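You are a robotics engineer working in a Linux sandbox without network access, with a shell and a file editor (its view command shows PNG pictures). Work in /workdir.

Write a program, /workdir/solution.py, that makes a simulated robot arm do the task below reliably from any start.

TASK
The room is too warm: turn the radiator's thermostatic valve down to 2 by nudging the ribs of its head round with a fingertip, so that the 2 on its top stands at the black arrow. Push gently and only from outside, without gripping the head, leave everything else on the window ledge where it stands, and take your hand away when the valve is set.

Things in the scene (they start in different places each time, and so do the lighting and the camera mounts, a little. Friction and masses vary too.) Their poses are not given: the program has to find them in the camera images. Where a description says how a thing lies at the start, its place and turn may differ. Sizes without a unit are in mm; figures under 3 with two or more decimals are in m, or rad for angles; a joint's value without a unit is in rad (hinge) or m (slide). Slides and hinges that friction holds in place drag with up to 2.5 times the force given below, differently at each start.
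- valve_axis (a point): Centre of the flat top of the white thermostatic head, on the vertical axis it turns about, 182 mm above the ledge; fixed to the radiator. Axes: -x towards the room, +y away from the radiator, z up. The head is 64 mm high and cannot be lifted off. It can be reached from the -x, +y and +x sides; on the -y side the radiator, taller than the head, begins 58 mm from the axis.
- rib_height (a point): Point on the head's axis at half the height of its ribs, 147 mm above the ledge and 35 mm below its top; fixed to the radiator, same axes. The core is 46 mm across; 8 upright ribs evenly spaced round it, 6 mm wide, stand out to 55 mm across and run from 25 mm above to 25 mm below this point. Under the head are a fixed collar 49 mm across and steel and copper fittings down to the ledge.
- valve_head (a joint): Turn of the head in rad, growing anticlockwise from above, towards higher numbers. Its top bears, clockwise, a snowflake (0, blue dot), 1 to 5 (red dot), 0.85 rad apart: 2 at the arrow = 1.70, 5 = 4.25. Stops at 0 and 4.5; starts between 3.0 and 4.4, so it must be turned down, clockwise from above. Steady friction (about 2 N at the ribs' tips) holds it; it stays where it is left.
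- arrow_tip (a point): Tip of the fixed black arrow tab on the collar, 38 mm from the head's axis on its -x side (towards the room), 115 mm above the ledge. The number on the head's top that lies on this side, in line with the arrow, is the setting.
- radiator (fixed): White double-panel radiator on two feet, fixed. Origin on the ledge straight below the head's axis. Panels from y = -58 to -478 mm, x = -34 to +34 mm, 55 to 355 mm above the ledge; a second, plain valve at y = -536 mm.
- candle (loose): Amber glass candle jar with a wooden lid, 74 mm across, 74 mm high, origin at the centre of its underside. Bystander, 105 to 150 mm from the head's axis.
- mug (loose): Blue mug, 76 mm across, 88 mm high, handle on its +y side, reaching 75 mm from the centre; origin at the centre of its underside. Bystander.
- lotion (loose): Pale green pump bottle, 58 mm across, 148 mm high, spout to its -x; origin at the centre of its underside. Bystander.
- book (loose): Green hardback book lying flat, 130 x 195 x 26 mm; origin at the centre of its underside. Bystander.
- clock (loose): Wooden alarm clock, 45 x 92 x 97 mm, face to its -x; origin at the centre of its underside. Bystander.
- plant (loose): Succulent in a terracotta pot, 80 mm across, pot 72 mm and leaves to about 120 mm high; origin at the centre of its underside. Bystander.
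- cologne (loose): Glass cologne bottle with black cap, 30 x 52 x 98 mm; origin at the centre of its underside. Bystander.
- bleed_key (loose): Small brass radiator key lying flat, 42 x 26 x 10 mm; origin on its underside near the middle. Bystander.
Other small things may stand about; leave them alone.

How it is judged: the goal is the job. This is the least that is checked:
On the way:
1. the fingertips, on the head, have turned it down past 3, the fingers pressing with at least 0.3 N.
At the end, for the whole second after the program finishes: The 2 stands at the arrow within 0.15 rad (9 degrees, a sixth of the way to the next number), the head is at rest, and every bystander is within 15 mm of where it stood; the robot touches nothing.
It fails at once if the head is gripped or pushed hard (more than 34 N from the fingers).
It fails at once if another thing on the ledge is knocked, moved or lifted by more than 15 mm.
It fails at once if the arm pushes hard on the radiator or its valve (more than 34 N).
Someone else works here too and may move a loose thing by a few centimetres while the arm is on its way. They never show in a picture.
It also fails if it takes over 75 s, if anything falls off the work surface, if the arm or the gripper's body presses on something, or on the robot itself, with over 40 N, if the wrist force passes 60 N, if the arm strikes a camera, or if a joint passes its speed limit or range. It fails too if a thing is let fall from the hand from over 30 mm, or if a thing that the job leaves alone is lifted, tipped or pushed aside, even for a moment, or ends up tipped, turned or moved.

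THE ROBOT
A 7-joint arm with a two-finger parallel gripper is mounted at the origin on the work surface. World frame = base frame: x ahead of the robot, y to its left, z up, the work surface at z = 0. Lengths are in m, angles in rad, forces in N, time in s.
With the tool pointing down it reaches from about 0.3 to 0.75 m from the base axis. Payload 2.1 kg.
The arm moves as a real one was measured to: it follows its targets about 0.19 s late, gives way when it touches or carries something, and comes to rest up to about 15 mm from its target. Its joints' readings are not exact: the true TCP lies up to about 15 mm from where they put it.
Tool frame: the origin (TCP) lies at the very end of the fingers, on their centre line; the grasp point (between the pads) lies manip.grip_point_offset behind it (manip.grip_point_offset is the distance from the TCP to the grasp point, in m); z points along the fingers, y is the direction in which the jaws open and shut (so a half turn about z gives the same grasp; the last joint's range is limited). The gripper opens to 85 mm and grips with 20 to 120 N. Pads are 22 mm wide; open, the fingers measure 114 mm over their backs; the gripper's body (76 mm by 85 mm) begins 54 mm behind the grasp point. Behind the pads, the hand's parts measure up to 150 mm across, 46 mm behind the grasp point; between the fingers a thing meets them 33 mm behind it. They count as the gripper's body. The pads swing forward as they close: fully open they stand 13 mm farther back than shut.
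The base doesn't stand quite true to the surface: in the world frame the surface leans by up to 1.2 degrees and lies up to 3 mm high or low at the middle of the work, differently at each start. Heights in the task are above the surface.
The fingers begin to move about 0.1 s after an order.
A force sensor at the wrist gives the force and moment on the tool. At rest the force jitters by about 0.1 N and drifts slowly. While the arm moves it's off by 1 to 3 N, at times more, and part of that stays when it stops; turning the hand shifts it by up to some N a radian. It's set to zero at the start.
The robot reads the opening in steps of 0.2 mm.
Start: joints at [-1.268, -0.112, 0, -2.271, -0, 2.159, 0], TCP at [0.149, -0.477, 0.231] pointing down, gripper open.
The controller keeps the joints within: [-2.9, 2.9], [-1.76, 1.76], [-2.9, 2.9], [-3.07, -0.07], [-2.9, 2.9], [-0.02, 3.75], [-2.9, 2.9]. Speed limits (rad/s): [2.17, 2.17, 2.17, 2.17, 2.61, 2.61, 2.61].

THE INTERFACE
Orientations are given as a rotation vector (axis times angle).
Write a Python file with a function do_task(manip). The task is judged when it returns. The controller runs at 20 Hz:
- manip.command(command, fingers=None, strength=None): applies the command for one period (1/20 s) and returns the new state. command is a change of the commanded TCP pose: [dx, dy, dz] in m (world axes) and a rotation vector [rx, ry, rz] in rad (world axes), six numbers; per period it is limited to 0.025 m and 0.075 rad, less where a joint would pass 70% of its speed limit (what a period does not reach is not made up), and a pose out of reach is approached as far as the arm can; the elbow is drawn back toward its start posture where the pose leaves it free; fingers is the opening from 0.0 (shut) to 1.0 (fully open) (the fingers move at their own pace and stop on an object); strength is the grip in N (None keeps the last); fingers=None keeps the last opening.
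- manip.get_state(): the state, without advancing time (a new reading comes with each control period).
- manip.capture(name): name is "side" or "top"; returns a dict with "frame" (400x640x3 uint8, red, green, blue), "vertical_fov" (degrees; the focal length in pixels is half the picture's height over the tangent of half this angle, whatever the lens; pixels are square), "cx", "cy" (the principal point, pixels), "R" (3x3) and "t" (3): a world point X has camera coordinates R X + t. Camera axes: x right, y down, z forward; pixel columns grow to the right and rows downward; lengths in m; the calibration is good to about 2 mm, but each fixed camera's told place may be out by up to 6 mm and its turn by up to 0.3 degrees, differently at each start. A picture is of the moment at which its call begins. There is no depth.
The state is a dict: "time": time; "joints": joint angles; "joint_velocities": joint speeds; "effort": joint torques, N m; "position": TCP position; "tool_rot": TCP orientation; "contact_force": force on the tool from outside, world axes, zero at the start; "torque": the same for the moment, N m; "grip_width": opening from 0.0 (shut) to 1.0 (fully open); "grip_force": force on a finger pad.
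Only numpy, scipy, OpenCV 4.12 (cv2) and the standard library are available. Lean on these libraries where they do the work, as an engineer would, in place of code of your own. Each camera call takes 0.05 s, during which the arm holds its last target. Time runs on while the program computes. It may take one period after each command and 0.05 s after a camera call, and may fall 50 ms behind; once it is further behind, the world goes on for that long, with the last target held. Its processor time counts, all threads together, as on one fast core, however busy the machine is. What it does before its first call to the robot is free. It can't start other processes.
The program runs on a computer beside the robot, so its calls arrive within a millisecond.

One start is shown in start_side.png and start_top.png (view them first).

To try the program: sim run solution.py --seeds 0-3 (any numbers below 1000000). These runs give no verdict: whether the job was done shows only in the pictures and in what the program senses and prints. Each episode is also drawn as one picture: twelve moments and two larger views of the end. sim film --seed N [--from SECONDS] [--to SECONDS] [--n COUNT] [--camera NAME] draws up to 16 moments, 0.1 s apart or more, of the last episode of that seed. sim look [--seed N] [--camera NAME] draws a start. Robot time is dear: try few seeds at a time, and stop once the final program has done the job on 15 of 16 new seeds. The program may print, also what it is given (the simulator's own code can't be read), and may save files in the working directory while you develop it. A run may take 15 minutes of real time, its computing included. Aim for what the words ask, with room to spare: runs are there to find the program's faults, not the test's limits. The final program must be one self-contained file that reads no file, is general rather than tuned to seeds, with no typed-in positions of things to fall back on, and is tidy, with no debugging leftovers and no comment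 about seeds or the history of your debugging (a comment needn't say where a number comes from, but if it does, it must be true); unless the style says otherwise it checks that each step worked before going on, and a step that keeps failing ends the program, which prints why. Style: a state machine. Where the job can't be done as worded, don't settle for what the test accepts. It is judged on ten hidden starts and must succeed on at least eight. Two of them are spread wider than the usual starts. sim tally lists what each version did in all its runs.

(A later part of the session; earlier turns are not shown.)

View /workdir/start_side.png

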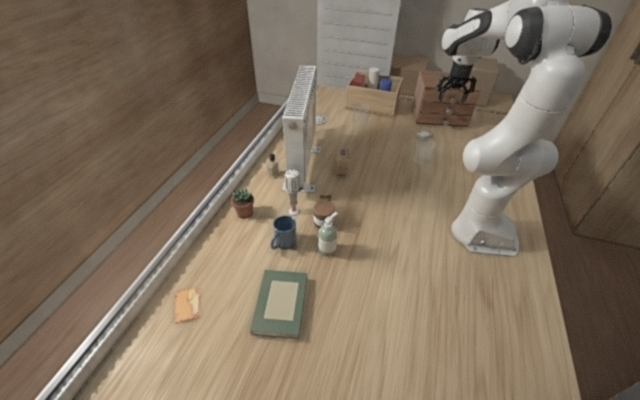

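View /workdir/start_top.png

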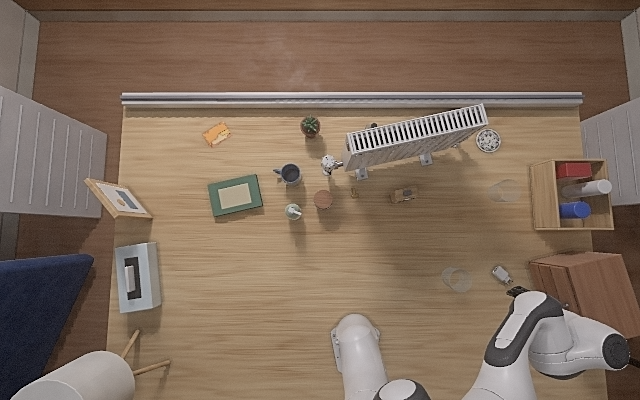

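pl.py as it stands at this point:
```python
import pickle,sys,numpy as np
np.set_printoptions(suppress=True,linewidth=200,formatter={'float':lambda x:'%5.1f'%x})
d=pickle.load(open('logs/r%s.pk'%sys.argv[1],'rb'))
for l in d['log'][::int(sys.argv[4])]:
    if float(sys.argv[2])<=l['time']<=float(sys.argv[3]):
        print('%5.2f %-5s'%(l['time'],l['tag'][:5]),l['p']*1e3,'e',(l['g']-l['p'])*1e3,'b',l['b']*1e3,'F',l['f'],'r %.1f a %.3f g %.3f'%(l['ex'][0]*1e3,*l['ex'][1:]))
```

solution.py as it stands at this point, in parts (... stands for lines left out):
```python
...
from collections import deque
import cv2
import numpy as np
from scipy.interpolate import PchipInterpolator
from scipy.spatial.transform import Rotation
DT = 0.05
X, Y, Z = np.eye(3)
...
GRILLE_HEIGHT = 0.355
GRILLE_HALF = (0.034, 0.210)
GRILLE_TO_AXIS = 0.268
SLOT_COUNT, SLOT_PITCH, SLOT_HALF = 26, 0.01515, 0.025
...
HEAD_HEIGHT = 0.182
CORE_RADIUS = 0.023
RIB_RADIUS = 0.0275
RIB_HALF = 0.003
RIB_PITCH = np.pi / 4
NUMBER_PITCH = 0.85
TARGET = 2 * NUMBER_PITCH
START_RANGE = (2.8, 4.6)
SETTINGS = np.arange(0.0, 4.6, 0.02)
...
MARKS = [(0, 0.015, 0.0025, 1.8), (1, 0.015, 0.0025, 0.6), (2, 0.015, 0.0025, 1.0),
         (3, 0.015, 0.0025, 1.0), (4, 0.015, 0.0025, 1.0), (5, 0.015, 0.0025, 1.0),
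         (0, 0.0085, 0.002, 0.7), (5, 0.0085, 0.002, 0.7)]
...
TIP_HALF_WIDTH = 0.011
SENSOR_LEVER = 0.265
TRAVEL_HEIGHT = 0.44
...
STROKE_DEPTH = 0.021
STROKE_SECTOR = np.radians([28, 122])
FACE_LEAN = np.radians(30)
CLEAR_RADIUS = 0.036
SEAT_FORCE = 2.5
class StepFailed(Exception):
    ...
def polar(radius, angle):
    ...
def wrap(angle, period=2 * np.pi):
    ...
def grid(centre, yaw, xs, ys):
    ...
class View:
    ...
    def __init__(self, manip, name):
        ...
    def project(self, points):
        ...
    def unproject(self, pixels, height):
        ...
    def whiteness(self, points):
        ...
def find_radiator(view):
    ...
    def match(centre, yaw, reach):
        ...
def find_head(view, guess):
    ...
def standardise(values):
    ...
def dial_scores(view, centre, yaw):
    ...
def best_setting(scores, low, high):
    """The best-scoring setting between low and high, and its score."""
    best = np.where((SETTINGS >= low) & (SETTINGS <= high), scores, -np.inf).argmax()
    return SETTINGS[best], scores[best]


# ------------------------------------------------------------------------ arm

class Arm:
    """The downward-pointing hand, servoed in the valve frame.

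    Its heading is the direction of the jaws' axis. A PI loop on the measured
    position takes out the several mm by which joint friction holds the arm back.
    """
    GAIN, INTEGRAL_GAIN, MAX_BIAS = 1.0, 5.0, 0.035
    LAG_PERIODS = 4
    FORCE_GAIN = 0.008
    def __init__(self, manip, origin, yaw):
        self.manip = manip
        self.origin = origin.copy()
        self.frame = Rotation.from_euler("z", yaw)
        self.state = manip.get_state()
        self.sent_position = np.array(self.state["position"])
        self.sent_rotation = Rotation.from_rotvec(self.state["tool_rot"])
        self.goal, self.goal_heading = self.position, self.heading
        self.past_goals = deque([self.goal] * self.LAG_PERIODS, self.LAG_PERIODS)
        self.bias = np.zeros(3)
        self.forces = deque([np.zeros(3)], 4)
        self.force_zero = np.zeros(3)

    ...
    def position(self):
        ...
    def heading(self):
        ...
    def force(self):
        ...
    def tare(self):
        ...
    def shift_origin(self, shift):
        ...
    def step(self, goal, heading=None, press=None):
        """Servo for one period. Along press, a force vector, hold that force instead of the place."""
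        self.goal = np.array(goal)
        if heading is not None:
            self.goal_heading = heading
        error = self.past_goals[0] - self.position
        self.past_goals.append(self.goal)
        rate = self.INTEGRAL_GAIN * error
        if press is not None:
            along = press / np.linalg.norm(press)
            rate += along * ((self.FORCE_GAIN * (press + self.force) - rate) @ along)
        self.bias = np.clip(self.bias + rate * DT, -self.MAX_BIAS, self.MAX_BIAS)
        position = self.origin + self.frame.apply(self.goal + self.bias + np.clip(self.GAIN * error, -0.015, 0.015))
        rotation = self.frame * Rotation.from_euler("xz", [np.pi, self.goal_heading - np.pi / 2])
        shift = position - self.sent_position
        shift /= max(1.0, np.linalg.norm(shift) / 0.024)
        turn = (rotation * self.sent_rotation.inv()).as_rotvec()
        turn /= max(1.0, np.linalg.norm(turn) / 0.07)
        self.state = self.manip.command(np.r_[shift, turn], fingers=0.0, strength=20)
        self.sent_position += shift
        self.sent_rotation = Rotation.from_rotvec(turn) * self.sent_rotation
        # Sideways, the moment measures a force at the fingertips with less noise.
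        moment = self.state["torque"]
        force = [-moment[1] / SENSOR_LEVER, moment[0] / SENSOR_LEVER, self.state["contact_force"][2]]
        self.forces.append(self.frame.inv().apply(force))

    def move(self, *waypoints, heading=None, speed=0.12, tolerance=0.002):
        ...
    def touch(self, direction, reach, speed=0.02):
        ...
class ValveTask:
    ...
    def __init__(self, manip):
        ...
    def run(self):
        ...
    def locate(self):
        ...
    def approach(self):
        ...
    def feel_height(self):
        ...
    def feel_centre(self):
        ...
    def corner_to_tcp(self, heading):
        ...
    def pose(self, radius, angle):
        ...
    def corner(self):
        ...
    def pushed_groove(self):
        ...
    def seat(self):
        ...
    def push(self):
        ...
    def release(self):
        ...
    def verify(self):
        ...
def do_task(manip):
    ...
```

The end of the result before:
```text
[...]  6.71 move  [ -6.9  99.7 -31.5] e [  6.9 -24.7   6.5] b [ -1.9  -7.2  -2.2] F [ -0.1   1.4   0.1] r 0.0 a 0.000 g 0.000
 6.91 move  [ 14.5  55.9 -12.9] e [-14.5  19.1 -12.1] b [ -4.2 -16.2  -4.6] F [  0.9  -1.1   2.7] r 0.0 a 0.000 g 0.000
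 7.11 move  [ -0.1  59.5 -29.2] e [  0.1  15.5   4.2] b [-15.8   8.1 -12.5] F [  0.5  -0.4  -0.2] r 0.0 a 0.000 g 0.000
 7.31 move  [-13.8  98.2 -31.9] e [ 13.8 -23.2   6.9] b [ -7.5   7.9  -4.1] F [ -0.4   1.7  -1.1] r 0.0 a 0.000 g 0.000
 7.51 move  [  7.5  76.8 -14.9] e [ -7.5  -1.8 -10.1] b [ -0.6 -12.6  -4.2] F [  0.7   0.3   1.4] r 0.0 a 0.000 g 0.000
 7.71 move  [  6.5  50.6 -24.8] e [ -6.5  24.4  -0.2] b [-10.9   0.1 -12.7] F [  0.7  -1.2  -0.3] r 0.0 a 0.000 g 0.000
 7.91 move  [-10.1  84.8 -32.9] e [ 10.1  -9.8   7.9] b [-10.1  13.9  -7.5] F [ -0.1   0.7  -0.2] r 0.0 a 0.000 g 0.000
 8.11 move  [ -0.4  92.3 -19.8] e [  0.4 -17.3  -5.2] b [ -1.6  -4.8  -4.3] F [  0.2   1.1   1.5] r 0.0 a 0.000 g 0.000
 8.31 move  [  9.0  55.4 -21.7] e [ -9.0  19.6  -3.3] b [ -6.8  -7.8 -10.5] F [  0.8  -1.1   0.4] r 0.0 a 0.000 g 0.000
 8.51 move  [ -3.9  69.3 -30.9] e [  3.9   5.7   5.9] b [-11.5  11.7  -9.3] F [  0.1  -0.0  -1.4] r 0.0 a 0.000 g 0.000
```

```bash
cd /workdir; cat > idn.py <<'E'
import pickle,numpy as np
from scipy import optimize
np.set_printoptions(precision=3,suppress=True)
L=pickle.load(open('logs/r11705482.pk','rb'))['log']
p=np.array([l['p'] for l in L]);g=np.array([l['g'] for l in L]);b=np.array([l['b'] for l in L])
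u=g+b;u[4:]+=np.clip(g[:-4]-p[3:-1],-.015,.015)
for ax in range(3):
    n=len(p);I=np.arange(n-55,n);y=p[:,ax];x=u[:,ax]
    A=np.c_[y[I-1],y[I-2],x[I],x[I-1],x[I-2],x[I-3],np.ones(len(I)),np.sign(y[I-1]-y[I-2])*1e-3]
    c=np.linalg.lstsq(A,y[I],rcond=None)[0];print(ax,c,np.std(A@c-y[I])*1e3)
    w=np.linspace(.3,30,300);z=np.exp(-1j*w*.05)
    G=(c[2]+c[3]*z+c[4]*z*z+c[5]*z**3)/(1-c[0]*z-c[1]*z*z)*z
    print(abs(G[::20]),np.degrees(np.unwrap(np.angle(G)))[::20].round())
    for kp,ki,kd in[(0,2,0),(0,3,0),(.3,2,0),(.3,3,0),(.3,3,.04),(.5,3,.05),(.5,4,.07),(.7,4,.1),(.3,4,.07),(.7,5,.1)]:
        C=kp+ki*.05/(1-z)+kd*(1-z)/.05
        print('   ',kp,ki,kd,'Ms %.2f'%abs(1/(1+C*G)).max())
E
python3 idn.py
```

```text
0 [ 1.662 -0.767 -0.058  0.059  0.222 -0.178  0.    -0.003] 0.3993102265641031
[0.436 0.513 0.731 0.991 0.885 0.667 0.527 0.442 0.386 0.346 0.316 0.293
 0.273 0.256 0.241] [  -1.  -13.  -36.  -79. -127. -158. -180. -198. -213. -228. -241. -254.
 -267. -279. -292.]
    0 2 0 Ms 1.42
    0 3 0 Ms 1.79
    0.3 2 0 Ms 1.52
    0.3 3 0 Ms 1.84
    0.3 3 0.04 Ms 1.40
    0.5 3 0.05 Ms 1.68
    0.5 4 0.07 Ms 2.00
    0.7 4 0.1 Ms 3.58
    0.3 4 0.07 Ms 1.81
    0.7 5 0.1 Ms 3.50
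1 [ 1.431 -0.573  0.041 -0.031  0.165  0.033 -0.005 -0.036] 0.34890465438984064
[1.457 1.465 1.456 1.356 1.131 0.862 0.635 0.47  0.354 0.272 0.215 0.174
 0.145 0.124 0.109] [  -4.  -33.  -64.  -98. -132. -163. -190. -212. -233. -252. -271. -289.
 -307. -325. -343.]
    0 2 0 Ms 1.98
    0 3 0 Ms 3.32
    0.3 2 0 Ms 1.85
    0.3 3 0 Ms 2.60
    0.3 3 0.04 Ms 1.53
    0.5 3 0.05 Ms 1.97
    0.5 4 0.07 Ms 2.24
    0.7 4 0.1 Ms 4.05
    0.3 4 0.07 Ms 1.82
    0.7 5 0.1 Ms 4.13
2 [ 1.491 -0.595 -0.224  0.275  0.223 -0.185  0.    -0.244] 0.20179367788482622
[0.863 0.909 0.984 1.001 0.936 0.844 0.762 0.696 0.645 0.603 0.567 0.536
 0.508 0.481 0.456] [  -5.  -39.  -74. -110. -141. -165. -185. -201. -216. -229. -240. -252.
 -262. -273. -283.]
    0 2 0 Ms 1.68
    0 3 0 Ms 2.40
    0.3 2 0 Ms 1.68
    0.3 3 0 Ms 2.18
    0.3 3 0.04 Ms 1.93
    0.5 3 0.05 Ms 3.00
    0.5 4 0.07 Ms 6.39
    0.7 4 0.1 Ms 4.54
    0.3 4 0.07 Ms 4.39
    0.7 5 0.1 Ms 4.97
```

```bash
cd /workdir; python3 - <<'E'
s=open('solution.py').read()
s=s.replace("GAIN, INTEGRAL_GAIN, MAX_BIAS = 1.0, 5.0, 0.035","KP, KI, KD = 0.35, 2.8, 0.04\n    MAX_BIAS = 0.035")
s=s.replace("A PI loop","A PID loop").replace("FORCE_GAIN = 0.008","FORCE_GAIN = 0.005")
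s=s.replace("        self.bias = np.zeros(3)\n","        self.bias = np.zeros(3)\n        self.error = np.zeros(3)\n")
s=s.replace("error = self.past_goals[0] - self.position\n","error = np.clip(self.past_goals[0] - self.position, -0.01, 0.01)\n        correction = self.KP * error + self.KD * (error - self.error) / DT\n        self.error = error\n")
s=s.replace("self.INTEGRAL_GAIN","self.KI").replace("np.clip(self.GAIN * error, -0.015, 0.015)","correction")
open('solution.py','w').write(s)
E
grep -n "KP" solution.py; cat solution.py devtail.py > dev.py; sim run dev.py --seeds 0; python3 pl.py 11705482 5 99 4
```

```text
168:    KP, KI, KD = 0.35, 2.8, 0.04
215:        correction = self.KP * error + self.KD * (error - self.error) / DT
seed 0: ran (40.94 s, 0.99 s of it while the program computed)
  peaks (forces smoothed over 0.04 s; joint_speed as a share of its limit): {'wrist_N': 8.84, 'joint_speed': 0.44}
  printed:
    The dial reads 4.16 rad. 0.7035199403762817 0.7810375 0.7783716170346415
    [-0.0008  0.0291 -0.0247] [0.0002 0.0084 0.0052]
    [-0.0304  0.0065 -0.0053] [ 0.0277  0.0058 -0.0044] [ 0.0004  0.0332 -0.0045] 0.0061097509846757755 21.8833
    seat (0.03004081876652619, 1.7534925480056585) 1.8038055098076553 24.4833
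    pushed 2.838213146370795 (0.027154323184873805, 0.20617457237637601) 28.1333
    seat (0.030339571669879523, 2.086348678341544) 2.052814982973347 32.9333
    pushed 1.7079509961117016 (0.027865756841577747, 0.6341036952061694) 36.7333
    final (1.7, 0.6144444712131432) (1.7, 0.6144444712131432)
    log 11705482
seed 0 drawn, picture: /workdir/pics/film_19_0.png
1 run
 5.08 move  [ 14.4 102.0 213.7] e [-14.4  -1.6 -51.3] b [  5.0   0.9  -0.1] F [  0.7  -0.3  -0.2] r 0.0 a 0.000 g 0.000
 5.28 move  [ 14.7 104.6 150.0] e [-14.7  -9.5 -43.5] b [ -0.6  -0.0  -4.2] F [  0.5   0.4  -0.8] r 0.0 a 0.000 g 0.000
 5.48 move  [  8.6  95.1  91.2] e [ -8.6  -6.6 -35.8] b [ -6.2  -2.6  -4.0] F [  0.5   0.1  -0.3] r 0.0 a 0.000 g 0.000
 5.68 move  [  0.5  84.5  42.5] e [ -0.5  -2.3 -27.9] b [ -9.4  -2.5  -2.9] F [  0.4   0.0   0.3] r 0.0 a 0.000 g 0.000
 5.88 move  [ -6.3  77.1   7.6] e [  6.3   0.3 -20.2] b [ -7.9  -0.7  -2.6] F [  0.3   0.1   0.6] r 0.0 a 0.000 g 0.000
 6.08 move  [ -6.4  73.4 -17.3] e [  6.4   1.7  -7.2] b [ -4.2   1.3  -3.3] F [  0.4   0.2  -1.0] r 0.0 a 0.000 g 0.000
 6.28 move  [ -4.5  72.1 -29.4] e [  4.5   2.9   4.4] b [ -1.0   2.9  -2.3] F [  0.5   0.2  -0.8] r 0.0 a 0.000 g 0.000
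 6.48 move  [ -3.8  72.8 -29.6] e [  3.8   2.2   4.6] b [  1.4   4.5   0.4] F [  0.4   0.1  -0.1] r 0.0 a 0.000 g 0.000
 6.68 touch [ -1.6  74.3 -27.5] e [  1.6   0.7   2.5] b [  3.1   5.3   2.6] F [ -0.0   0.0   0.1] r 0.0 a 0.000 g 0.000
 6.88 touch [ -0.1  74.1 -26.5] e [  0.1  -4.1   1.5] b [  3.6   5.6   3.7] F [ -0.0   0.1   0.2] r 0.0 a 0.000 g 0.000
 7.08 touch [  1.0  70.1 -26.9] e [ -1.0  -5.1   1.9] b [  3.4   5.1   4.6] F [ -0.0   0.0   0.0] r 0.0 a 0.000 g 0.000
 7.28 touch [  2.5  64.6 -27.2] e [ -2.5  -4.6   2.2] b [  2.5   4.5   5.7] F [  0.1  -0.0  -0.4] r 0.0 a 0.000 g 0.000
 7.48 touch [  3.9  60.4 -26.4] e [ -3.9  -5.4   1.4] b [  0.9   3.8   6.9] F [  0.0   0.0  -0.3] r 0.0 a 0.000 g 0.000
 7.68 touch [  5.4  55.6 -24.6] e [ -5.4  -5.6  -0.4] b [ -1.7   2.8   7.2] F [  0.1   0.1   0.1] r 0.0 a 0.000 g 0.000
 7.88 touch [  3.2  49.6 -24.7] e [ -3.2  -4.6  -0.3] b [ -4.4   2.0   7.0] F [  0.0   0.0   0.4] r 0.0 a 0.000 g 0.000
 8.08 touch [  0.9  44.0 -24.5] e [ -0.9  -4.0  -0.5] b [ -5.6   1.7   6.8] F [  0.0   0.1   0.1] r 0.0 a 0.000 g 0.000
 8.28 touch [ -0.3  38.6 -24.4] e [  0.3  -3.6  -0.6] b [ -5.9   1.6   6.4] F [  0.0  -0.0  -0.1] r 0.0 a 0.000 g 0.000
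 8.48 touch [ -0.8  33.4 -24.6] e [  0.8  -3.4  -0.4] b [ -5.6   1.8   6.1] F [  0.1   0.0   0.2] r 0.0 a 0.000 g 0.000
 8.68 touch [ -0.8  29.2 -24.7] e [  0.8  -4.2  -0.3] b [ -5.1   2.0   6.0] F [ -0.2   2.1  -0.4] r 0.0 a 0.000 g 0.000
 8.88 move  [ -1.0  39.2 -24.6] e [  0.4   3.6   0.9] b [ -5.0   5.2   5.9] F [  0.1  -0.2  -0.4] r 0.0 a 0.000 g 0.000
 9.08 move  [ -2.3  45.7 -23.8] e [  2.3   2.2  12.1] b [ -4.6   4.9   6.0] F [ -0.0  -0.0  -0.1] r 0.0 a 0.000 g 0.000
 9.28 move  [ -0.9  50.4 -13.5] e [  0.9  -3.4  34.5] b [ -3.5   4.5   8.0] F [  0.0   0.2  -1.4] r 0.0 a 0.000 g 0.000
 9.48 move  [  1.2  46.8  20.7] e [ -1.2  -8.6   7.3] b [ -3.4   3.4  13.4] F [  0.1  -0.0   1.4] r 0.0 a 0.000 g 0.000
 9.68 move  [  1.8  37.8  40.0] e [ -1.8 -23.1 -12.0] b [ -4.1   2.8  11.8] F [  0.1   0.4   1.8] r 0.0 a 0.000 g 0.000
 9.88 move  [ -0.1  13.1  32.4] e [  0.1  -5.1  -4.4] b [ -4.9  -0.7   6.8] F [ -0.1  -0.3  -0.5] r 0.0 a 0.000 g 0.000
10.08 move  [ -0.7   1.9  29.6] e [  0.7   6.1  -1.6] b [ -4.6   0.7   5.3] F [  0.1  -0.1  -0.1] r 0.0 a 0.000 g 0.000
10.28 move  [ -1.4   5.6  29.6] e [  1.4   2.4  -1.6] b [ -4.1   3.3   4.4] F [ -0.0   0.1  -0.3] r 0.0 a 0.000 g 0.000
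10.48 touch [ -1.5   6.2  29.6] e [  1.5   1.8  -3.6] b [ -3.3   4.4   3.5] F [  0.0  -0.1   0.3] r 0.0 a 0.000 g 0.000
10.68 touch [ -2.5   6.6  28.5] e [  2.5   1.4  -6.5] b [ -2.3   5.4   2.3] F [ -0.0  -0.1   0.8] r 0.0 a 0.000 g 0.000
10.88 touch [ -2.6   7.4  24.0] e [  2.6   0.6  -6.0] b [ -0.8   6.0   0.2] F [  0.0  -0.0   0.6] r 0.0 a 0.000 g 0.000
11.08 touch [ -1.5   7.8  17.8] e [  1.5   0.2  -3.8] b [  0.4   6.3  -0.9] F [ -0.0  -0.1  -0.5] r 0.0 a 0.000 g 0.000
11.28 touch [ -0.6   8.0  13.2] e [  0.6  -0.0  -3.2] b [  1.0   6.3  -1.2] F [ -0.0  -0.1  -0.0] r 0.0 a 0.000 g 0.000
11.48 touch [ -0.1   8.2   9.2] e [  0.1  -0.2  -3.2] b [  1.2   6.3  -1.3] F [  0.0  -0.1  -0.4] r 0.0 a 0.000 g 0.000
11.68 touch [  0.0   8.3   5.1] e [ -0.0  -0.3  -3.1] b [  1.3   6.1  -1.4] F [ -1.1   0.3   7.5] r 0.0 a 0.000 g 0.000
11.88 move  [  0.2   8.4   0.2] e [ -0.0  -0.0   4.6] b [  1.3   6.1   4.1] F [  0.1  -0.1   0.4] r 0.0 a 0.000 g 0.000
12.08 move  [  1.2   8.8   2.1] e [ -4.4  -0.6   9.9] b [  1.2   6.0   5.2] F [ -0.0  -0.1  -0.4] r 0.0 a 0.000 g 0.000
12.28 move  [  1.6   9.6  10.9] e [-38.1  -2.8   0.5] b [ -0.5   5.6   8.4] F [  0.4  -0.1   0.4] r 0.0 a 0.000 g 0.000
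12.48 move  [-27.1   8.6  11.7] e [-28.9  -2.6  -2.2] b [ -6.1   4.4   8.2] F [ -0.0  -0.0   0.4] r 0.0 a 0.000 g 0.000
12.68 move  [-55.2   6.4  10.9] e [ -0.8  -0.4 -15.2] b [-11.0   3.6   7.5] F [ -0.2  -0.1   0.8] r 0.0 a 0.000 g 0.000
12.88 move  [-63.2   5.1   0.4] e [  7.2   0.9  -5.4] b [ -9.1   3.7   3.5] F [ -0.1  -0.1   0.0] r 0.0 a 0.000 g 0.000
13.08 move  [-63.7   5.1  -4.2] e [  7.7   0.9  -0.8] b [ -4.8   4.3   1.9] F [  0.1  -0.0   0.3] r 0.0 a 0.000 g 0.000
13.28 move  [-62.9   5.3  -4.1] e [  6.9   0.7  -0.9] b [ -0.6   4.7   1.4] F [ -0.0  -0.1   0.1] r 0.0 a 0.000 g 0.000
13.48 move  [-61.9   5.5  -5.1] e [  5.9   0.5   0.1] b [  3.0   5.0   1.1] F [ -0.1  -0.1   0.2] r 0.0 a 0.000 g 0.000
13.68 move  [-59.1   5.9  -5.2] e [  3.1   0.1   0.2] b [  5.8   5.2   1.2] F [ -0.0  -0.1   0.1] r 0.0 a 0.000 g 0.000
13.88 touch [-57.0   6.0  -5.4] e [  2.0  -0.0   0.4] b [  7.0   5.2   1.4] F [  0.0   0.1  -0.0] r 0.0 a 0.000 g 0.000
14.08 touch [-54.9   6.1  -5.2] e [  3.9  -0.1   0.2] b [  7.4   5.2   1.6] F [ -0.1   0.0   0.5] r 0.0 a 0.000 g 0.000
14.28 touch [-50.5   6.2  -4.7] e [  3.5  -0.2  -0.3] b [  7.9   5.1   1.5] F [ -0.1   0.0   0.1] r 0.0 a 0.000 g 0.000
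14.48 touch [-45.8   6.3  -5.2] e [  2.8  -0.3   0.2] b [  8.0   4.9   1.5] F [ -0.1  -0.0   0.2] r 0.0 a 0.000 g 0.000
14.68 touch [-41.3   6.5  -5.4] e [  2.3  -0.5   0.4] b [  7.8   4.7   1.7] F [ -0.1   0.0  -0.2] r 0.0 a 0.000 g 0.000
14.88 touch [-37.0   6.5  -5.3] e [  2.0  -0.5   0.3] b [  7.3   4.4   1.9] F [ -0.1  -0.0  -0.3] r 0.0 a 0.000 g 0.000
15.08 touch [-33.0   6.5  -5.3] e [  2.0  -0.5   0.3] b [  6.8   4.1   2.0] F [ -0.1  -0.0   0.2] r 0.0 a 0.000 g 0.000
15.28 touch [-30.4   6.5  -5.3] e [  3.4  -0.5   0.3] b [  6.3   3.8   2.2] F [ -2.7   0.0   0.9] r 0.0 a 0.000 g 0.000
15.48 move  [-30.5   6.5  -5.3] e [ -6.0   0.0   0.1] b [  6.6   3.8   2.2] F [ -2.5   0.1   1.4] r 0.0 a 0.000 g 0.000
15.68 move  [-30.7   6.4  -5.2] e [ -5.6   0.1  15.2] b [  4.5   3.9   2.3] F [ -0.7   0.4  -0.7] r 0.0 a 0.000 g 0.000
15.88 move  [-30.0   6.5   2.1] e [ 18.0  -0.1   7.9] b [  1.3   3.9   6.2] F [ -0.5  -0.1  -0.7] r 0.0 a 0.000 g 0.000
16.08 move  [-14.3   7.2  18.0] e [ 42.2  -1.1  -8.0] b [  2.4   3.7   7.3] F [ -0.8   0.1   0.6] r 0.0 a 0.000 g 0.000
16.28 move  [ 22.1   5.9  19.4] e [ 17.9   0.1 -10.8] b [  8.0   3.3   2.0] F [  0.1  -0.0   0.4] r 0.0 a 0.000 g 0.000
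16.48 move  [ 43.6   5.4   3.7] e [ -3.6   0.6  -8.1] b [ 11.1   3.6  -0.5] F [  0.3   0.0  -0.6] r 0.0 a 0.000 g 0.000
16.68 move  [ 43.5   5.4  -8.7] e [ -3.5   0.6   3.7] b [  8.8   3.9   0.4] F [ -0.2  -0.1  -0.7] r 0.0 a 0.000 g 0.000
16.88 move  [ 44.3   5.5  -8.3] e [ -4.3   0.5   3.3] b [  6.8   4.3   2.6] F [ -0.0   0.0   0.4] r 0.0 a 0.000 g 0.000
17.08 move  [ 44.6   5.6  -7.9] e [ -4.6   0.4   2.9] b [  4.2   4.5   4.2] F [ -0.1   0.0   0.2] r 0.0 a 0.000 g 0.000
17.28 move  [ 44.7   5.6  -7.7] e [ -4.7   0.4   2.7] b [  1.7   4.8   5.8] F [ -0.1  -0.0  -0.1] r 0.0 a 0.000 g 0.000
17.48 move  [ 45.0   6.1  -6.1] e [ -5.0  -0.1   1.1] b [ -1.0   4.9   7.1] F [ -0.1  -0.1  -0.5] r 0.0 a 0.000 g 0.000
17.68 move  [ 45.2   6.6  -4.4] e [ -5.2  -0.6  -0.6] b [ -3.9   4.7   7.3] F [ -0.1  -0.0  -0.4] r 0.0 a 0.000 g 0.000
17.88 move  [ 43.2   6.4  -4.6] e [ -3.2  -0.4  -0.4] b [ -6.5   4.4   6.9] F [ -0.1  -0.0  -0.4] r 0.0 a 0.000 g 0.000
18.08 touch [ 41.2   6.2  -4.6] e [ -1.2  -0.2  -0.4] b [ -7.8   4.3   6.7] F [  0.0   0.0   0.1] r 0.0 a 0.000 g 0.000
18.28 touch [ 39.5   6.0  -4.7] e [ -3.5   0.0  -0.3] b [ -8.1   4.2   6.5] F [  0.1   0.0  -0.1] r 0.0 a 0.000 g 0.000
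18.48 touch [ 35.5   5.9  -5.1] e [ -3.5   0.1   0.1] b [ -8.5   4.3   6.4] F [  0.2   0.0  -0.2] r 0.0 a 0.000 g 0.000
18.68 touch [ 30.5   5.8  -4.7] e [ -2.5   0.2  -0.3] b [ -8.6   4.3   6.4] F [  0.1   0.1  -0.1] r 0.0 a 0.000 g 0.000
18.88 touch [ 27.7   5.8  -4.4] e [ -3.7   0.2  -0.6] b [ -8.2   4.5   6.1] F [  2.6  -0.1  -0.2] r 0.0 a 0.000 g 0.000
19.08 move  [ 29.1   5.8  -4.3] e [  7.8   2.7  -0.5] b [ -7.5   4.5   6.1] F [  2.7  -0.1  -1.6] r 23.6 a -0.222 g 0.095
19.28 move  [ 29.7   6.9  -3.5] e [  6.9  19.8  -1.5] b [ -5.2   5.0   5.9] F [  0.1  -0.4  -0.5] r 24.0 a -0.170 g 0.137
19.48 move  [ 30.4  25.6  -1.7] e [ -8.5  15.2  -3.3] b [ -0.5   8.3   4.5] F [  0.3  -0.2   0.3] r 28.4 a 0.537 g 0.837
19.68 move  [ 22.4  49.7  -4.7] e [-19.3  -6.8  -0.3] b [ -0.3   9.3   3.1] F [  0.2   0.6  -0.2] r 42.0 a 1.167 g nan
19.88 move  [  7.6  48.3  -9.4] e [ -7.6  -5.3   4.4] b [ -4.6   4.9   4.2] F [  0.0  -0.1  -1.1] r 37.2 a 1.523 g nan
20.08 move  [ -0.9  45.7  -4.7] e [  0.9  -2.7  -0.3] b [ -6.4   2.6   5.9] F [ -0.0   0.1  -0.3] r 35.2 a 1.765 g nan
20.28 move  [ -1.9  44.0  -3.4] e [  1.9  -1.0  -1.6] b [ -5.6   1.5   5.1] F [  0.2  -0.0   0.0] r 33.8 a 1.803 g nan
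20.48 move  [ -2.3  42.8  -4.7] e [  2.3   0.2  -0.3] b [ -4.4   1.2   4.6] F [  0.2  -0.0  -0.1] r 32.8 a 1.825 g nan
20.68 move  [ -2.1  42.7  -4.6] e [  2.1   0.3  -0.4] b [ -3.2   1.4   4.4] F [  0.1   0.0  -0.1] r 32.6 a 1.821 g nan
20.88 move  [ -2.0  42.4  -4.6] e [  2.0   0.6  -0.4] b [ -2.0   1.6   4.2] F [  0.2   0.0   0.1] r 32.3 a 1.817 g nan
21.08 touch [ -1.8  42.4  -4.6] e [  1.8   0.6  -0.4] b [ -0.9   1.9   3.9] F [ -0.0  -0.0  -0.0] r 32.2 a 1.814 g nan
21.28 touch [ -1.6  41.9  -4.5] e [  1.6  -2.9  -0.5] b [  0.0   2.3   3.7] F [ -0.0   0.1   0.1] r 31.7 a 1.811 g nan
21.48 touch [ -0.8  38.8  -4.5] e [  0.8  -3.8  -0.5] b [  0.8   2.1   3.4] F [ -0.0   0.1  -0.1] r 28.6 a 1.813 g nan
21.68 touch [  0.1  34.5  -4.5] e [ -0.1  -3.5  -0.5] b [  1.1   1.7   3.2] F [ -0.0   0.0  -0.3] r 24.2 a 1.818 g 1.304
21.88 touch [  0.5  33.1  -4.5] e [ -0.0   2.1  -0.0] b [  0.9   1.9   3.0] F [ -0.5   2.0   0.5] r 22.8 a 1.821 g 1.210
22.08 move  [  0.4  34.2  -4.5] e [  0.1   3.5  -0.0] b [  0.9   2.1   3.0] F [ -0.1   0.2   0.3] r 23.9 a 1.812 g 1.278
22.28 move  [ -0.1  36.4  -4.5] e [  0.6   5.8  -0.0] b [  1.0   3.3   3.0] F [ -0.1  -0.1   0.0] r 25.7 a 1.792 g 1.490
22.48 move  [ -1.4  42.9  -4.5] e [  1.5   1.1  -0.5] b [  1.6   4.3   2.9] F [ -0.1  -0.0   0.3] r 31.5 a 1.748 g nan
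22.68 move  [ -2.1  47.0  -4.4] e [ -2.7  -3.1  -5.0] b [  2.8   3.7   2.8] F [ -0.2   0.0   0.4] r 34.8 a 1.686 g nan
22.88 move  [ -2.7  45.9  -7.3] e [ -9.2  -2.0  -8.6] b [  2.5   2.1   1.3] F [ -0.1  -0.2   0.7] r 33.4 a 1.626 g nan
23.08 move  [ -8.9  45.9 -18.9] e [ -7.7  -2.0  -1.3] b [  0.0   1.1   0.2] F [ -0.2  -0.3   0.6] r 34.2 a 1.725 g 2.502
23.28 move  [-14.1  46.4 -25.4] e [ -2.6  -2.2   4.4] b [ -2.2  -0.2   2.0] F [ -0.3  -0.3  -0.4] r 36.2 a 1.799 g 2.509
23.48 move  [-15.1  45.3 -22.9] e [  0.2  -0.5   1.9] b [ -3.5  -1.3   4.2] F [ -0.3  -0.3   0.2] r 35.9 a 1.787 g 2.327
23.68 move  [-14.5  45.2 -21.0] e [ -0.3  -0.4  -0.0] b [ -3.9  -1.6   4.7] F [ -0.3  -0.5   0.4] r 36.1 a 1.752 g 2.238
23.88 touch [-14.7  45.1 -21.1] e [ -0.0  -1.0   0.1] b [ -4.1  -1.8   4.7] F [ -0.0   0.0  -0.3] r 36.2 a 1.753 g 2.235
24.08 touch [-14.7  45.0 -21.2] e [  0.5  -3.9   0.2] b [ -4.1  -2.1   4.8] F [  0.0   0.1  -0.5] r 36.1 a 1.753 g 2.230
24.28 touch [-14.1  41.6 -21.2] e [  0.4  -3.4   0.2] b [ -4.0  -3.1   4.9] F [  0.0   0.0   0.1] r 32.6 a 1.752 g 2.146
24.48 touch [-13.7  39.1 -21.2] e [ -0.3   1.8  -0.0] b [ -4.4  -1.8   5.0] F [ -0.3   2.2  -0.1] r 30.0 a 1.753 g 2.089
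24.68 push  [-13.6  38.6 -21.2] e [  1.6  -6.4   0.2] b [ -4.3  -2.2   5.0] F [ -1.1   5.0   0.0] r 29.6 a 1.755 g 2.081
24.88 push  [-13.7  38.6 -21.2] e [  3.4  -5.7   0.2] b [ -4.7   0.5   5.1] F [ -0.8   5.1  -0.1] r 29.5 a 1.756 g 2.082
25.08 push  [-13.2  38.8 -21.0] e [  6.0  -5.1   0.0] b [ -4.3   2.7   5.1] F [  0.3   4.2  -1.9] r 29.4 a 1.755 g 2.080
25.28 push  [-11.9  38.7 -20.7] e [  8.2  -4.5  -0.3] b [ -2.7   4.2   5.1] F [  1.0   3.4  -1.1] r 28.6 a 1.748 g 2.060
25.48 push  [ -9.0  37.0 -18.6] e [  7.8  -2.6  -2.4] b [  0.2   4.5   4.6] F [ -0.1   1.0   0.1] r 26.1 a 1.692 g 1.928
25.68 push  [ -6.3  36.3 -18.7] e [  7.5  -1.9  -2.3] b [  3.4   3.9   3.1] F [ -2.9   1.4   1.4] r 24.8 a 1.625 g 1.821
25.88 push  [ -4.0  36.7 -19.2] e [  7.6  -2.5  -1.8] b [  6.6   3.2   2.0] F [ -4.8   2.0   1.8] r 24.8 a 1.566 g 1.761
26.08 push  [ -0.9  36.9 -19.3] e [  7.2  -3.1  -1.7] b [  9.9   2.5   1.0] F [ -5.7   2.4   3.3] r 24.9 a 1.472 g 1.674
26.28 push  [  3.5  37.0 -19.7] e [  6.2  -4.0  -1.3] b [ 12.5   1.4   0.1] F [ -5.5   3.0   2.6] r 25.3 a 1.341 g 1.561
26.48 push  [  9.3  36.5 -20.4] e [  3.7  -4.6  -0.6] b [ 14.2  -0.1  -0.5] F [ -4.9   3.6   3.0] r 26.1 a 1.163 g 1.410
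26.68 push  [ 14.7  35.0 -20.8] e [  1.4  -4.5  -0.2] b [ 14.6  -1.8  -0.7] F [ -4.3   4.0   2.6] r 26.7 a 0.996 g 1.260
26.88 push  [ 18.7  33.7 -21.3] e [  0.2  -5.0   0.3] b [ 13.9  -3.5  -0.7] F [ -3.8   3.4   2.0] r 27.4 a 0.884 g 1.163
27.08 push  [ 21.7  32.5 -21.7] e [  0.0  -5.8   0.7] b [ 12.9  -5.4  -0.4] F [ -3.4   4.1   1.7] r 27.8 a 0.811 g 1.098
27.28 push  [ 24.2  30.8 -21.6] e [  0.1  -6.4   0.6] b [ 12.4  -7.4  -0.1] F [ -3.0   4.8   0.8] r 27.7 a 0.744 g 1.029
27.48 push  [ 26.9  28.3 -21.6] e [ -0.3  -6.5   0.6] b [ 12.1  -9.3   0.3] F [ -2.6   5.3   1.8] r 27.6 a 0.651 g 0.934
27.68 push  [ 29.8  25.0 -21.6] e [ -1.1  -5.9   0.6] b [ 11.8 -11.1   0.6] F [ -1.9   5.7   0.0] r 27.5 a 0.534 g 0.814
27.88 push  [ 32.5  20.8 -21.6] e [ -2.1  -4.6   0.6] b [ 11.2 -12.5   1.0] F [ -1.0   6.0   0.3] r 27.3 a 0.393 g 0.670
28.08 push  [ 34.6  16.0 -21.6] e [ -3.4  -1.5   0.6] b [ 10.2 -13.1   1.3] F [ -0.1   5.7   0.3] r 27.2 a 0.239 g 0.515
28.28 move  [ 35.3  14.0 -21.7] e [  2.5   3.4   0.3] b [ -0.1   0.3   1.4] F [  1.1   0.8   0.3] r 27.1 a 0.180 g 0.454
28.48 move  [ 35.4  15.7 -22.1] e [  6.9   5.5   1.1] b [  0.4   1.1   1.6] F [  0.1   0.3  -0.3] r 27.4 a 0.244 g 0.523
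28.68 move  [ 39.6  19.3 -21.1] e [  2.6   1.8   0.1] b [  2.8   2.9   1.9] F [  0.3   0.3   0.2] r 32.5 a 0.322 g 0.728
28.88 move  [ 41.9  21.5 -21.8] e [  2.1   0.4   0.8] b [  3.7   3.3   2.1] F [  0.2   0.3  -0.1] r 35.4 a 0.362 g 0.869
29.08 move  [ 43.3  24.1 -21.3] e [  5.4   0.2   0.3] b [  4.1   3.0   2.5] F [  0.1   0.2   0.2] r 37.7 a 0.411 g 1.035
29.28 move  [ 47.4  28.8 -20.3] e [ -2.4  -6.2  -0.7] b [  5.3   1.4   2.4] F [  0.2   0.5  -0.2] r 43.8 a 0.451 g 1.319
29.48 move  [ 48.6  26.1 -21.6] e [-11.6  -0.5   0.6] b [  5.1  -1.1   2.3] F [  0.2   0.1  -0.0] r 44.7 a 0.351 g 0.912
29.68 move  [ 43.8  32.6 -24.0] e [-14.3   4.2   3.0] b [  0.7  -4.0   3.0] F [  0.2   0.6  -1.0] r 44.6 a 0.487 g 1.001
29.88 move  [ 33.8  38.2 -24.6] e [-15.5   5.7   3.6] b [ -3.6  -5.0   5.1] F [  0.2   0.1  -0.8] r 41.1 a 0.676 g 1.118
30.08 move  [ 19.1  45.7 -21.5] e [-13.2   0.5   0.5] b [ -6.9  -4.8   6.4] F [  0.1   0.2   0.2] r 38.9 a 1.020 g 1.488
30.28 move  [  4.0  47.8 -20.2] e [-10.0  -1.1  -0.8] b [ -8.4  -5.5   6.4] F [  0.1   0.1   0.1] r 36.8 a 1.346 g 1.821
30.48 move  [ -8.7  46.2 -20.5] e [ -6.6  -1.2  -0.5] b [ -8.9  -5.9   5.9] F [  0.1  -0.0   0.1] r 35.6 a 1.628 g 2.107
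30.68 move  [-18.7  44.7 -20.5] e [ -3.1  -2.7  -0.5] b [ -8.5  -5.8   5.7] F [  0.0  -0.0   0.5] r 36.9 a 1.852 g 2.391
30.88 move  [-24.9  40.8 -20.4] e [ -0.2  -0.8  -0.6] b [ -7.5  -5.9   5.4] F [ -0.0  -0.2  -0.0] r 36.1 a 2.008 g 2.541
31.08 move  [-27.9  39.0 -20.4] e [  2.4   0.8  -0.6] b [ -6.3  -5.5   5.0] F [  0.0  -0.1   0.1] r 36.2 a 2.083 g 2.626
31.28 move  [-28.0  39.0 -20.4] e [  2.5   0.8  -0.6] b [ -4.9  -5.1   4.7] F [  0.1  -0.1  -0.3] r 36.3 a 2.082 g 2.617
31.48 move  [-27.8  39.0 -20.3] e [  2.3   0.7  -0.7] b [ -3.5  -4.6   4.4] F [  0.1  -0.1   0.1] r 36.3 a 2.076 g 2.603
31.68 move  [-27.6  38.8 -20.3] e [  2.1   1.0  -0.7] b [ -2.2  -4.2   4.0] F [  0.0  -0.1  -0.0] r 35.9 a 2.073 g 2.587
31.88 move  [-27.2  38.2 -20.3] e [  1.8   1.6  -0.7] b [ -1.1  -3.4   3.6] F [  0.0  -0.2  -0.0] r 35.2 a 2.074 g 2.567
32.08 move  [-27.2  38.7 -20.3] e [  1.7   1.0  -0.7] b [ -0.1  -2.6   3.2] F [  0.0  -0.1  -0.0] r 35.7 a 2.065 g 2.568
32.28 touch [-27.1  39.0 -20.3] e [  1.6   0.8  -0.7] b [  0.8  -2.1   2.8] F [  0.0  -0.0  -0.0] r 35.9 a 2.059 g 2.563
32.48 touch [-26.8  38.6 -20.3] e [  2.6  -1.5  -0.7] b [  1.7  -1.6   2.4] F [ -0.1   0.0   0.2] r 35.4 a 2.057 g 2.547
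32.68 touch [-26.0  36.0 -20.3] e [  3.0  -1.6  -0.7] b [  2.7  -1.5   2.0] F [ -0.1   0.0   0.3] r 32.7 a 2.072 g 2.491
32.88 touch [-25.2  33.3 -20.3] e [  3.5  -1.7  -0.7] b [  3.9  -1.1   1.6] F [ -0.7   1.7  -0.1] r 30.0 a 2.089 g 2.437
33.08 push  [-25.1  33.1 -20.3] e [  3.0  -6.7  -0.7] b [  4.4  -1.9   1.6] F [ -2.1   2.2   0.6] r 29.9 a 2.084 g 2.425
33.28 push  [-25.0  32.2 -20.5] e [  4.2  -4.9  -0.5] b [  3.1  -0.0   1.4] F [ -7.5   7.0   2.2] r 29.4 a 2.080 g 2.403
33.48 push  [-25.2  32.9 -20.5] e [  6.7  -3.9  -0.5] b [  1.4   3.6   1.0] F [ -4.1   2.4   1.5] r 30.0 a 2.079 g 2.418
33.68 push  [-24.5  33.5 -20.4] e [  9.0  -2.7  -0.6] b [  2.3   5.0   0.7] F [ -2.0   1.8   0.8] r 29.7 a 2.078 g 2.418
33.88 push  [-22.7  34.1 -20.6] e [ 10.1  -2.1  -0.4] b [  4.5   6.4   0.5] F [ -5.7   0.2   2.7] r 28.9 a 2.051 g 2.375
34.08 push  [-20.7  35.1 -20.6] e [  9.1  -2.8  -0.4] b [  7.4   8.3   0.3] F [ -6.6  -0.0   3.4] r 28.6 a 2.006 g 2.324
34.28 push  [-17.2  37.5 -20.9] e [  8.7  -4.2  -0.1] b [ 10.1   9.7   0.1] F [ -6.4   0.8   2.6] r 29.3 a 1.886 g 2.219
34.48 push  [-12.3  39.8 -21.0] e [  7.2  -5.8  -0.0] b [ 12.4  10.3   0.0] F [ -6.2   1.4   2.2] r 30.0 a 1.741 g 2.085
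34.68 push  [ -3.9  40.3 -21.0] e [  2.2  -5.9  -0.0] b [ 14.0   9.7   0.1] F [ -0.1   0.4   0.4] r 29.4 a 1.493 g 1.809
34.88 push  [  2.4  39.1 -21.1] e [ -0.7  -4.7   0.1] b [ 12.6   7.6   0.1] F [ -3.3   0.7   2.3] r 28.6 a 1.305 g 1.603
35.08 push  [  3.8  39.3 -21.0] e [  1.4  -5.3   0.0] b [ 11.5   5.9   0.1] F [ -4.1   2.1   1.6] r 28.4 a 1.295 g 1.593
35.28 push  [  5.9  39.2 -21.0] e [  2.6  -5.9   0.0] b [ 11.6   4.6   0.2] F [ -4.1   3.0   2.3] r 28.3 a 1.259 g 1.557
35.48 push  [  9.5  38.5 -21.0] e [  2.3  -6.2  -0.0] b [ 12.3   3.4   0.2] F [ -3.8   3.4   2.1] r 28.3 a 1.171 g 1.469
35.68 push  [ 13.5  37.2 -21.0] e [  1.5  -6.2  -0.0] b [ 12.9   2.1   0.2] F [ -3.6   3.7   1.7] r 28.2 a 1.060 g 1.356
35.88 push  [ 17.5  35.3 -21.0] e [  0.5  -6.0  -0.0] b [ 13.1   0.7   0.2] F [ -3.2   3.9   2.0] r 28.2 a 0.944 g 1.238
36.08 push  [ 20.9  33.4 -21.0] e [ -0.1  -6.0   0.0] b [ 12.9  -0.6   0.1] F [ -3.3   3.8   2.4] r 28.2 a 0.843 g 1.137
36.28 push  [ 23.5  31.7 -21.0] e [ -0.6  -6.1  -0.0] b [ 12.4  -2.5   0.1] F [ -3.0   4.3   1.2] r 28.1 a 0.773 g 1.066
36.48 push  [ 25.7  29.9 -21.0] e [ -1.4  -5.5   0.0] b [ 11.9  -4.5   0.1] F [ -2.7   4.6   1.6] r 28.0 a 0.702 g 0.994
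36.68 push  [ 27.2  28.3 -21.0] e [ -2.2  -4.7  -0.0] b [ 11.5  -6.2   0.1] F [ -1.9   5.1   1.0] r 27.9 a 0.646 g 0.935
36.88 move  [ 27.8  28.1 -21.0] e [  0.5   3.3   0.0] b [ -0.1   0.1   0.1] F [  0.2   0.5   0.4] r 28.0 a 0.640 g 0.932
37.08 move  [ 27.4  29.2 -21.9] e [  2.3   7.6   0.9] b [  0.0   0.6   0.3] F [  0.1   0.3  -0.0] r 28.2 a 0.683 g 0.982
37.28 move  [ 26.5  34.5 -22.5] e [  3.2   2.2   1.5] b [  1.3   3.1   1.0] F [  0.1   0.5  -0.6] r 31.3 a 0.836 g 1.261
37.48 move  [ 27.9  37.4 -21.7] e [  1.8   0.5   7.3] b [  2.9   3.4   1.7] F [  0.1   0.3  -0.4] r 34.4 a 0.862 g 1.454
37.68 move  [ 30.2  38.8 -16.0] e [ -0.5   6.0  28.7] b [  3.5   3.2   2.8] F [ -0.0   0.2  -0.8] r 37.0 a 0.838 g 1.572
37.88 move  [ 33.6  47.4   9.1] e [ -4.0  14.0  36.4] b [  2.3   3.3   7.8] F [  0.2   0.2   0.2] r 45.8 a 0.910 g nan
38.08 move  [ 32.0  66.7  50.5] e [ -6.1  25.7  25.6] b [  0.1   3.7  12.6] F [  0.3  -0.0   1.5] r 61.4 a 1.125 g nan
38.28 move  [ 24.5 101.1  84.9] e [ -6.7  34.7  16.5] b [ -0.9   4.4  12.7] F [  0.2   0.0  -0.6] r 91.8 a 1.363 g nan
38.48 move  [ 11.7 146.7 109.8] e [ -3.2  33.9   5.4] b [ -0.3   4.9  11.6] F [  0.1   0.3   0.9] r 135.5 a 1.525 g nan
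38.68 move  [  0.4 190.4 124.8] e [  1.3  21.7  -5.3] b [  2.5   5.2   8.3] F [  0.0   0.5   0.3] r 179.2 a 1.599 g nan
38.88 move  [ -2.8 219.4 122.7] e [  2.8   0.6  -2.7] b [  5.5   4.6   4.7] F [  0.1   0.7   0.1] r 208.2 a 1.611 g nan
39.08 move  [  0.2 225.2 118.5] e [ -0.2  -5.2   1.5] b [  6.7   2.3   4.3] F [  0.3   0.4  -0.2] r 214.0 a 1.596 g nan
```

View /workdir/pics/film_19_0.png

```bash
cd /workdir; sim film --seed 0 --camera x; sim film --seed 0 --from 24 --to 37 --n 4
```

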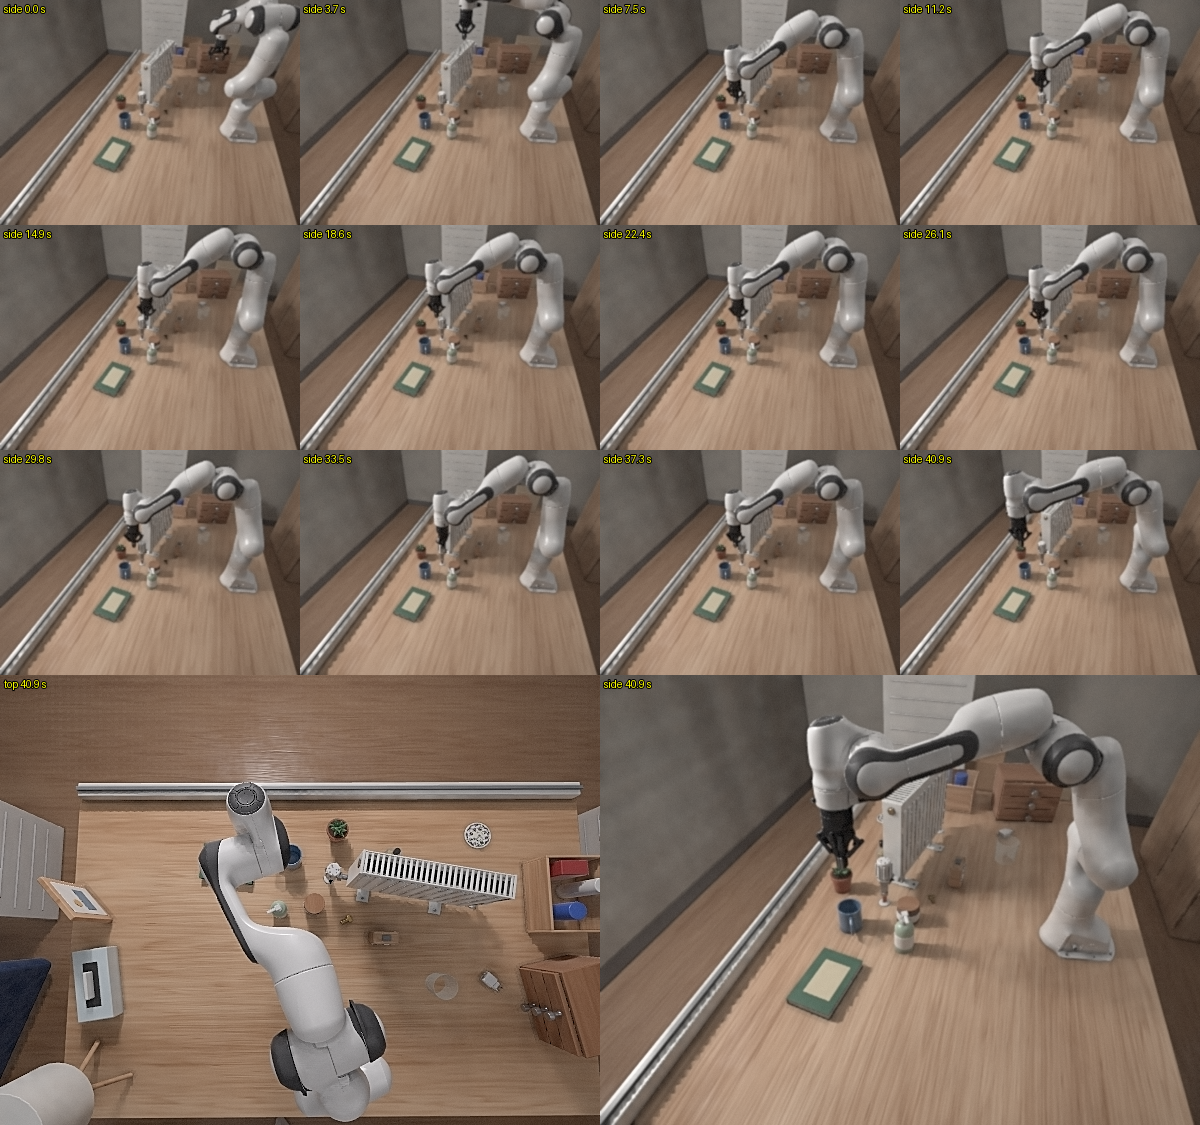

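```text
picture: /workdir/pics/part_0_0.png
refused: cameras: side, top
```

```bash
cd /workdir; cat > x1.py <<'E'
def seat(self):
    arm=self.arm
    for h,d in [(0,2.5),(0,8),(-35,5),(35,5),(60,5),(90,5),(90,2.5),(90,8),(90,14),(90,21),(90,30),(0,14),(0,21),(0,30)]:
        y=.046 if d<10 else .05
        arm.move([0,y,arm.goal[2]],[0,y,-d/1e3],heading=np.radians(h),tolerance=.0025)
        p=arm.touch(-Y,.03);print(h,d,p*1e3,np.degrees(arm.heading).round(1),arm.state['grip_width'],arm.force,arm.state['time'])
ValveTask.seat=seat
E
cat > x2.py <<'E'
FACE_LEAN=np.radians(45)
def seat(self):
    arm=self.arm
    for a in np.arange(1.2,2.15,.075):
        p,h=self.pose(.036,a)
        arm.move(arm.goal+polar(.008,a),p,heading=h)
        p=arm.touch(-polar(1.,a),.03,speed=.012);print(np.array(self.corner())*[1e3,1],p*1e3,arm.force,arm.state['time'])
ValveTask.seat=seat
E
for i in 1 2; do cat solution.py devtail.py x$i.py > dev.py; sim run dev.py --seeds 0; done
```

```text
seed 0: ran (52.58 s, 0.83 s of it while the program computed)
  peaks (forces smoothed over 0.04 s; joint_speed as a share of its limit): {'wrist_N': 5.15, 'joint_speed': 0.46}
  printed:
    The dial reads 4.16 rad. 0.7035199403762817 0.7810375 0.7783716170346415
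    [-0.0008  0.0291 -0.0247] [0.0002 0.0084 0.0052]
    [-0.0304  0.0065 -0.0053] [ 0.0277  0.0058 -0.0044] [ 0.0004  0.0332 -0.0045] 0.0061097509846757755 21.8833
    0 2.5 [ 2.1076 33.7576 -3.0004] -0.3 0.0 [-0.4268  2.1755  0.1528] 23.6333
    0 8 [ 2.0765 34.0637 -8.4978] -0.3 0.0 [-0.6819  1.7869  1.3414] 25.5333
    -35 5 [ 4.1646 34.7556 -4.2249] -34.9 -0.0 [ 0.5969  2.8607 -0.232 ] 27.8833
    35 5 [ 0.4653 35.2437 -5.3731] 34.2 -0.0 [ 1.013   2.7801 -0.6539] 30.6333
    60 5 [ 1.13   33.0171 -5.2327] 59.2 -0.0 [-1.3638  2.3053  0.5806] 32.9333
    90 5 [ 2.9719 29.3851 -4.1853] 89.2 -0.0 [-0.637   3.0688  0.2495] 35.1833
    90 2.5 [ 3.7859 29.3466 -2.9933] 89.4 -0.0 [-0.1215  3.2237 -1.101 ] 37.1833
    90 8 [ 1.0686 35.4979 -9.1731] 89.6 -0.0 [-0.728   2.7383  0.6572] 39.1833
    90 14 [  2.5376  36.7974 -15.725 ] 89.4 -0.0 [-0.8742  2.6151 -0.1295] 40.8833
    90 21 [  1.3831  41.5169 -22.4716] 89.8 -0.0 [-0.678   2.5322  1.2106] 42.6333
    90 30 [  1.3209  42.1586 -31.9757] 89.9 -0.0 [-0.9265  2.6878  0.1259] 44.0833
    0 14 [  0.5059  38.9328 -13.6974] 0.2 0.0 [0.5075 0.7402 0.0603] 47.1833
    0 21 [  2.087   39.1624 -21.5464] -0.5 -0.0 [-0.7021  3.1676  0.1014] 49.6333
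    0 30 [  2.2015  39.4554 -31.9814] -0.5 -0.0 [-1.0827  3.9996 -0.2132] 51.2833
    log 11705482
seed 0 drawn, picture: /workdir/pics/film_20_0.png
1 run
seed 0: ran (50.68 s, 0.83 s of it while the program computed)
  peaks (forces smoothed over 0.04 s; joint_speed as a share of its limit): {'wrist_N': 5.15, 'joint_speed': 0.4}
  printed:
    The dial reads 4.16 rad. 0.7035199403762817 0.7810375 0.7783716170346415
    [-0.0008  0.0291 -0.0247] [0.0002 0.0084 0.0052]
    [-0.0304  0.0065 -0.0053] [ 0.0277  0.0058 -0.0044] [ 0.0004  0.0332 -0.0045] 0.0061097509846757755 21.8833
    [28.2199  1.2281] [ 10.8747  39.1422 -20.6672] [ 0.5778  1.5431 -0.2449] 25.4833
    [28.981   1.2127] [ 10.4597  39.7933 -20.5801] [-0.388   1.7695 -0.0263] 27.9833
    [28.4153  1.2891] [  7.2783  39.8588 -23.4079] [ 0.715   2.2975 -0.8151] 30.2833
    [28.3751  1.4396] [  2.1255  40.6133 -20.7958] [ 0.1504  2.0457 -0.3622] 32.5333
    [27.7975  1.5014] [ -0.5713  40.0556 -20.8936] [-0.0439  2.2809  0.0239] 34.1333
    [25.6657  1.5779] [ -3.5976  37.7642 -20.9604] [-0.2484  2.2394  0.0446] 36.2833
    [24.0769  1.6449] [ -6.1115  35.8728 -20.8595] [-0.1029  2.6423 -0.3327] 38.3333
    [26.5153  1.7124] [ -9.0523  37.8742 -20.7861] [-0.1039  2.343   0.0391] 40.5833
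    [28.4282  1.8143] [-12.9002  38.6339 -20.7972] [-0.4314  1.7764 -0.3872] 42.1833
    [28.3441  1.9008] [-16.0359  37.3842 -20.8734] [-0.3652  1.6054 -0.5152] 44.0833
    [28.0394  1.9929] [-19.1072  35.6062 -20.6833] [-0.7739  1.7908  0.3138] 45.7333
    [28.3797  2.0871] [-22.3654  34.0946 -20.8311] [-0.6768  1.7253  0.2069] 47.6833
    [28.3182  2.1712] [-25.0306  32.1259 -20.7343] [-0.7179  2.2294  0.1803] 49.3833
    log 11705482
seed 0 drawn, picture: /workdir/pics/film_21_0.png
1 run
```

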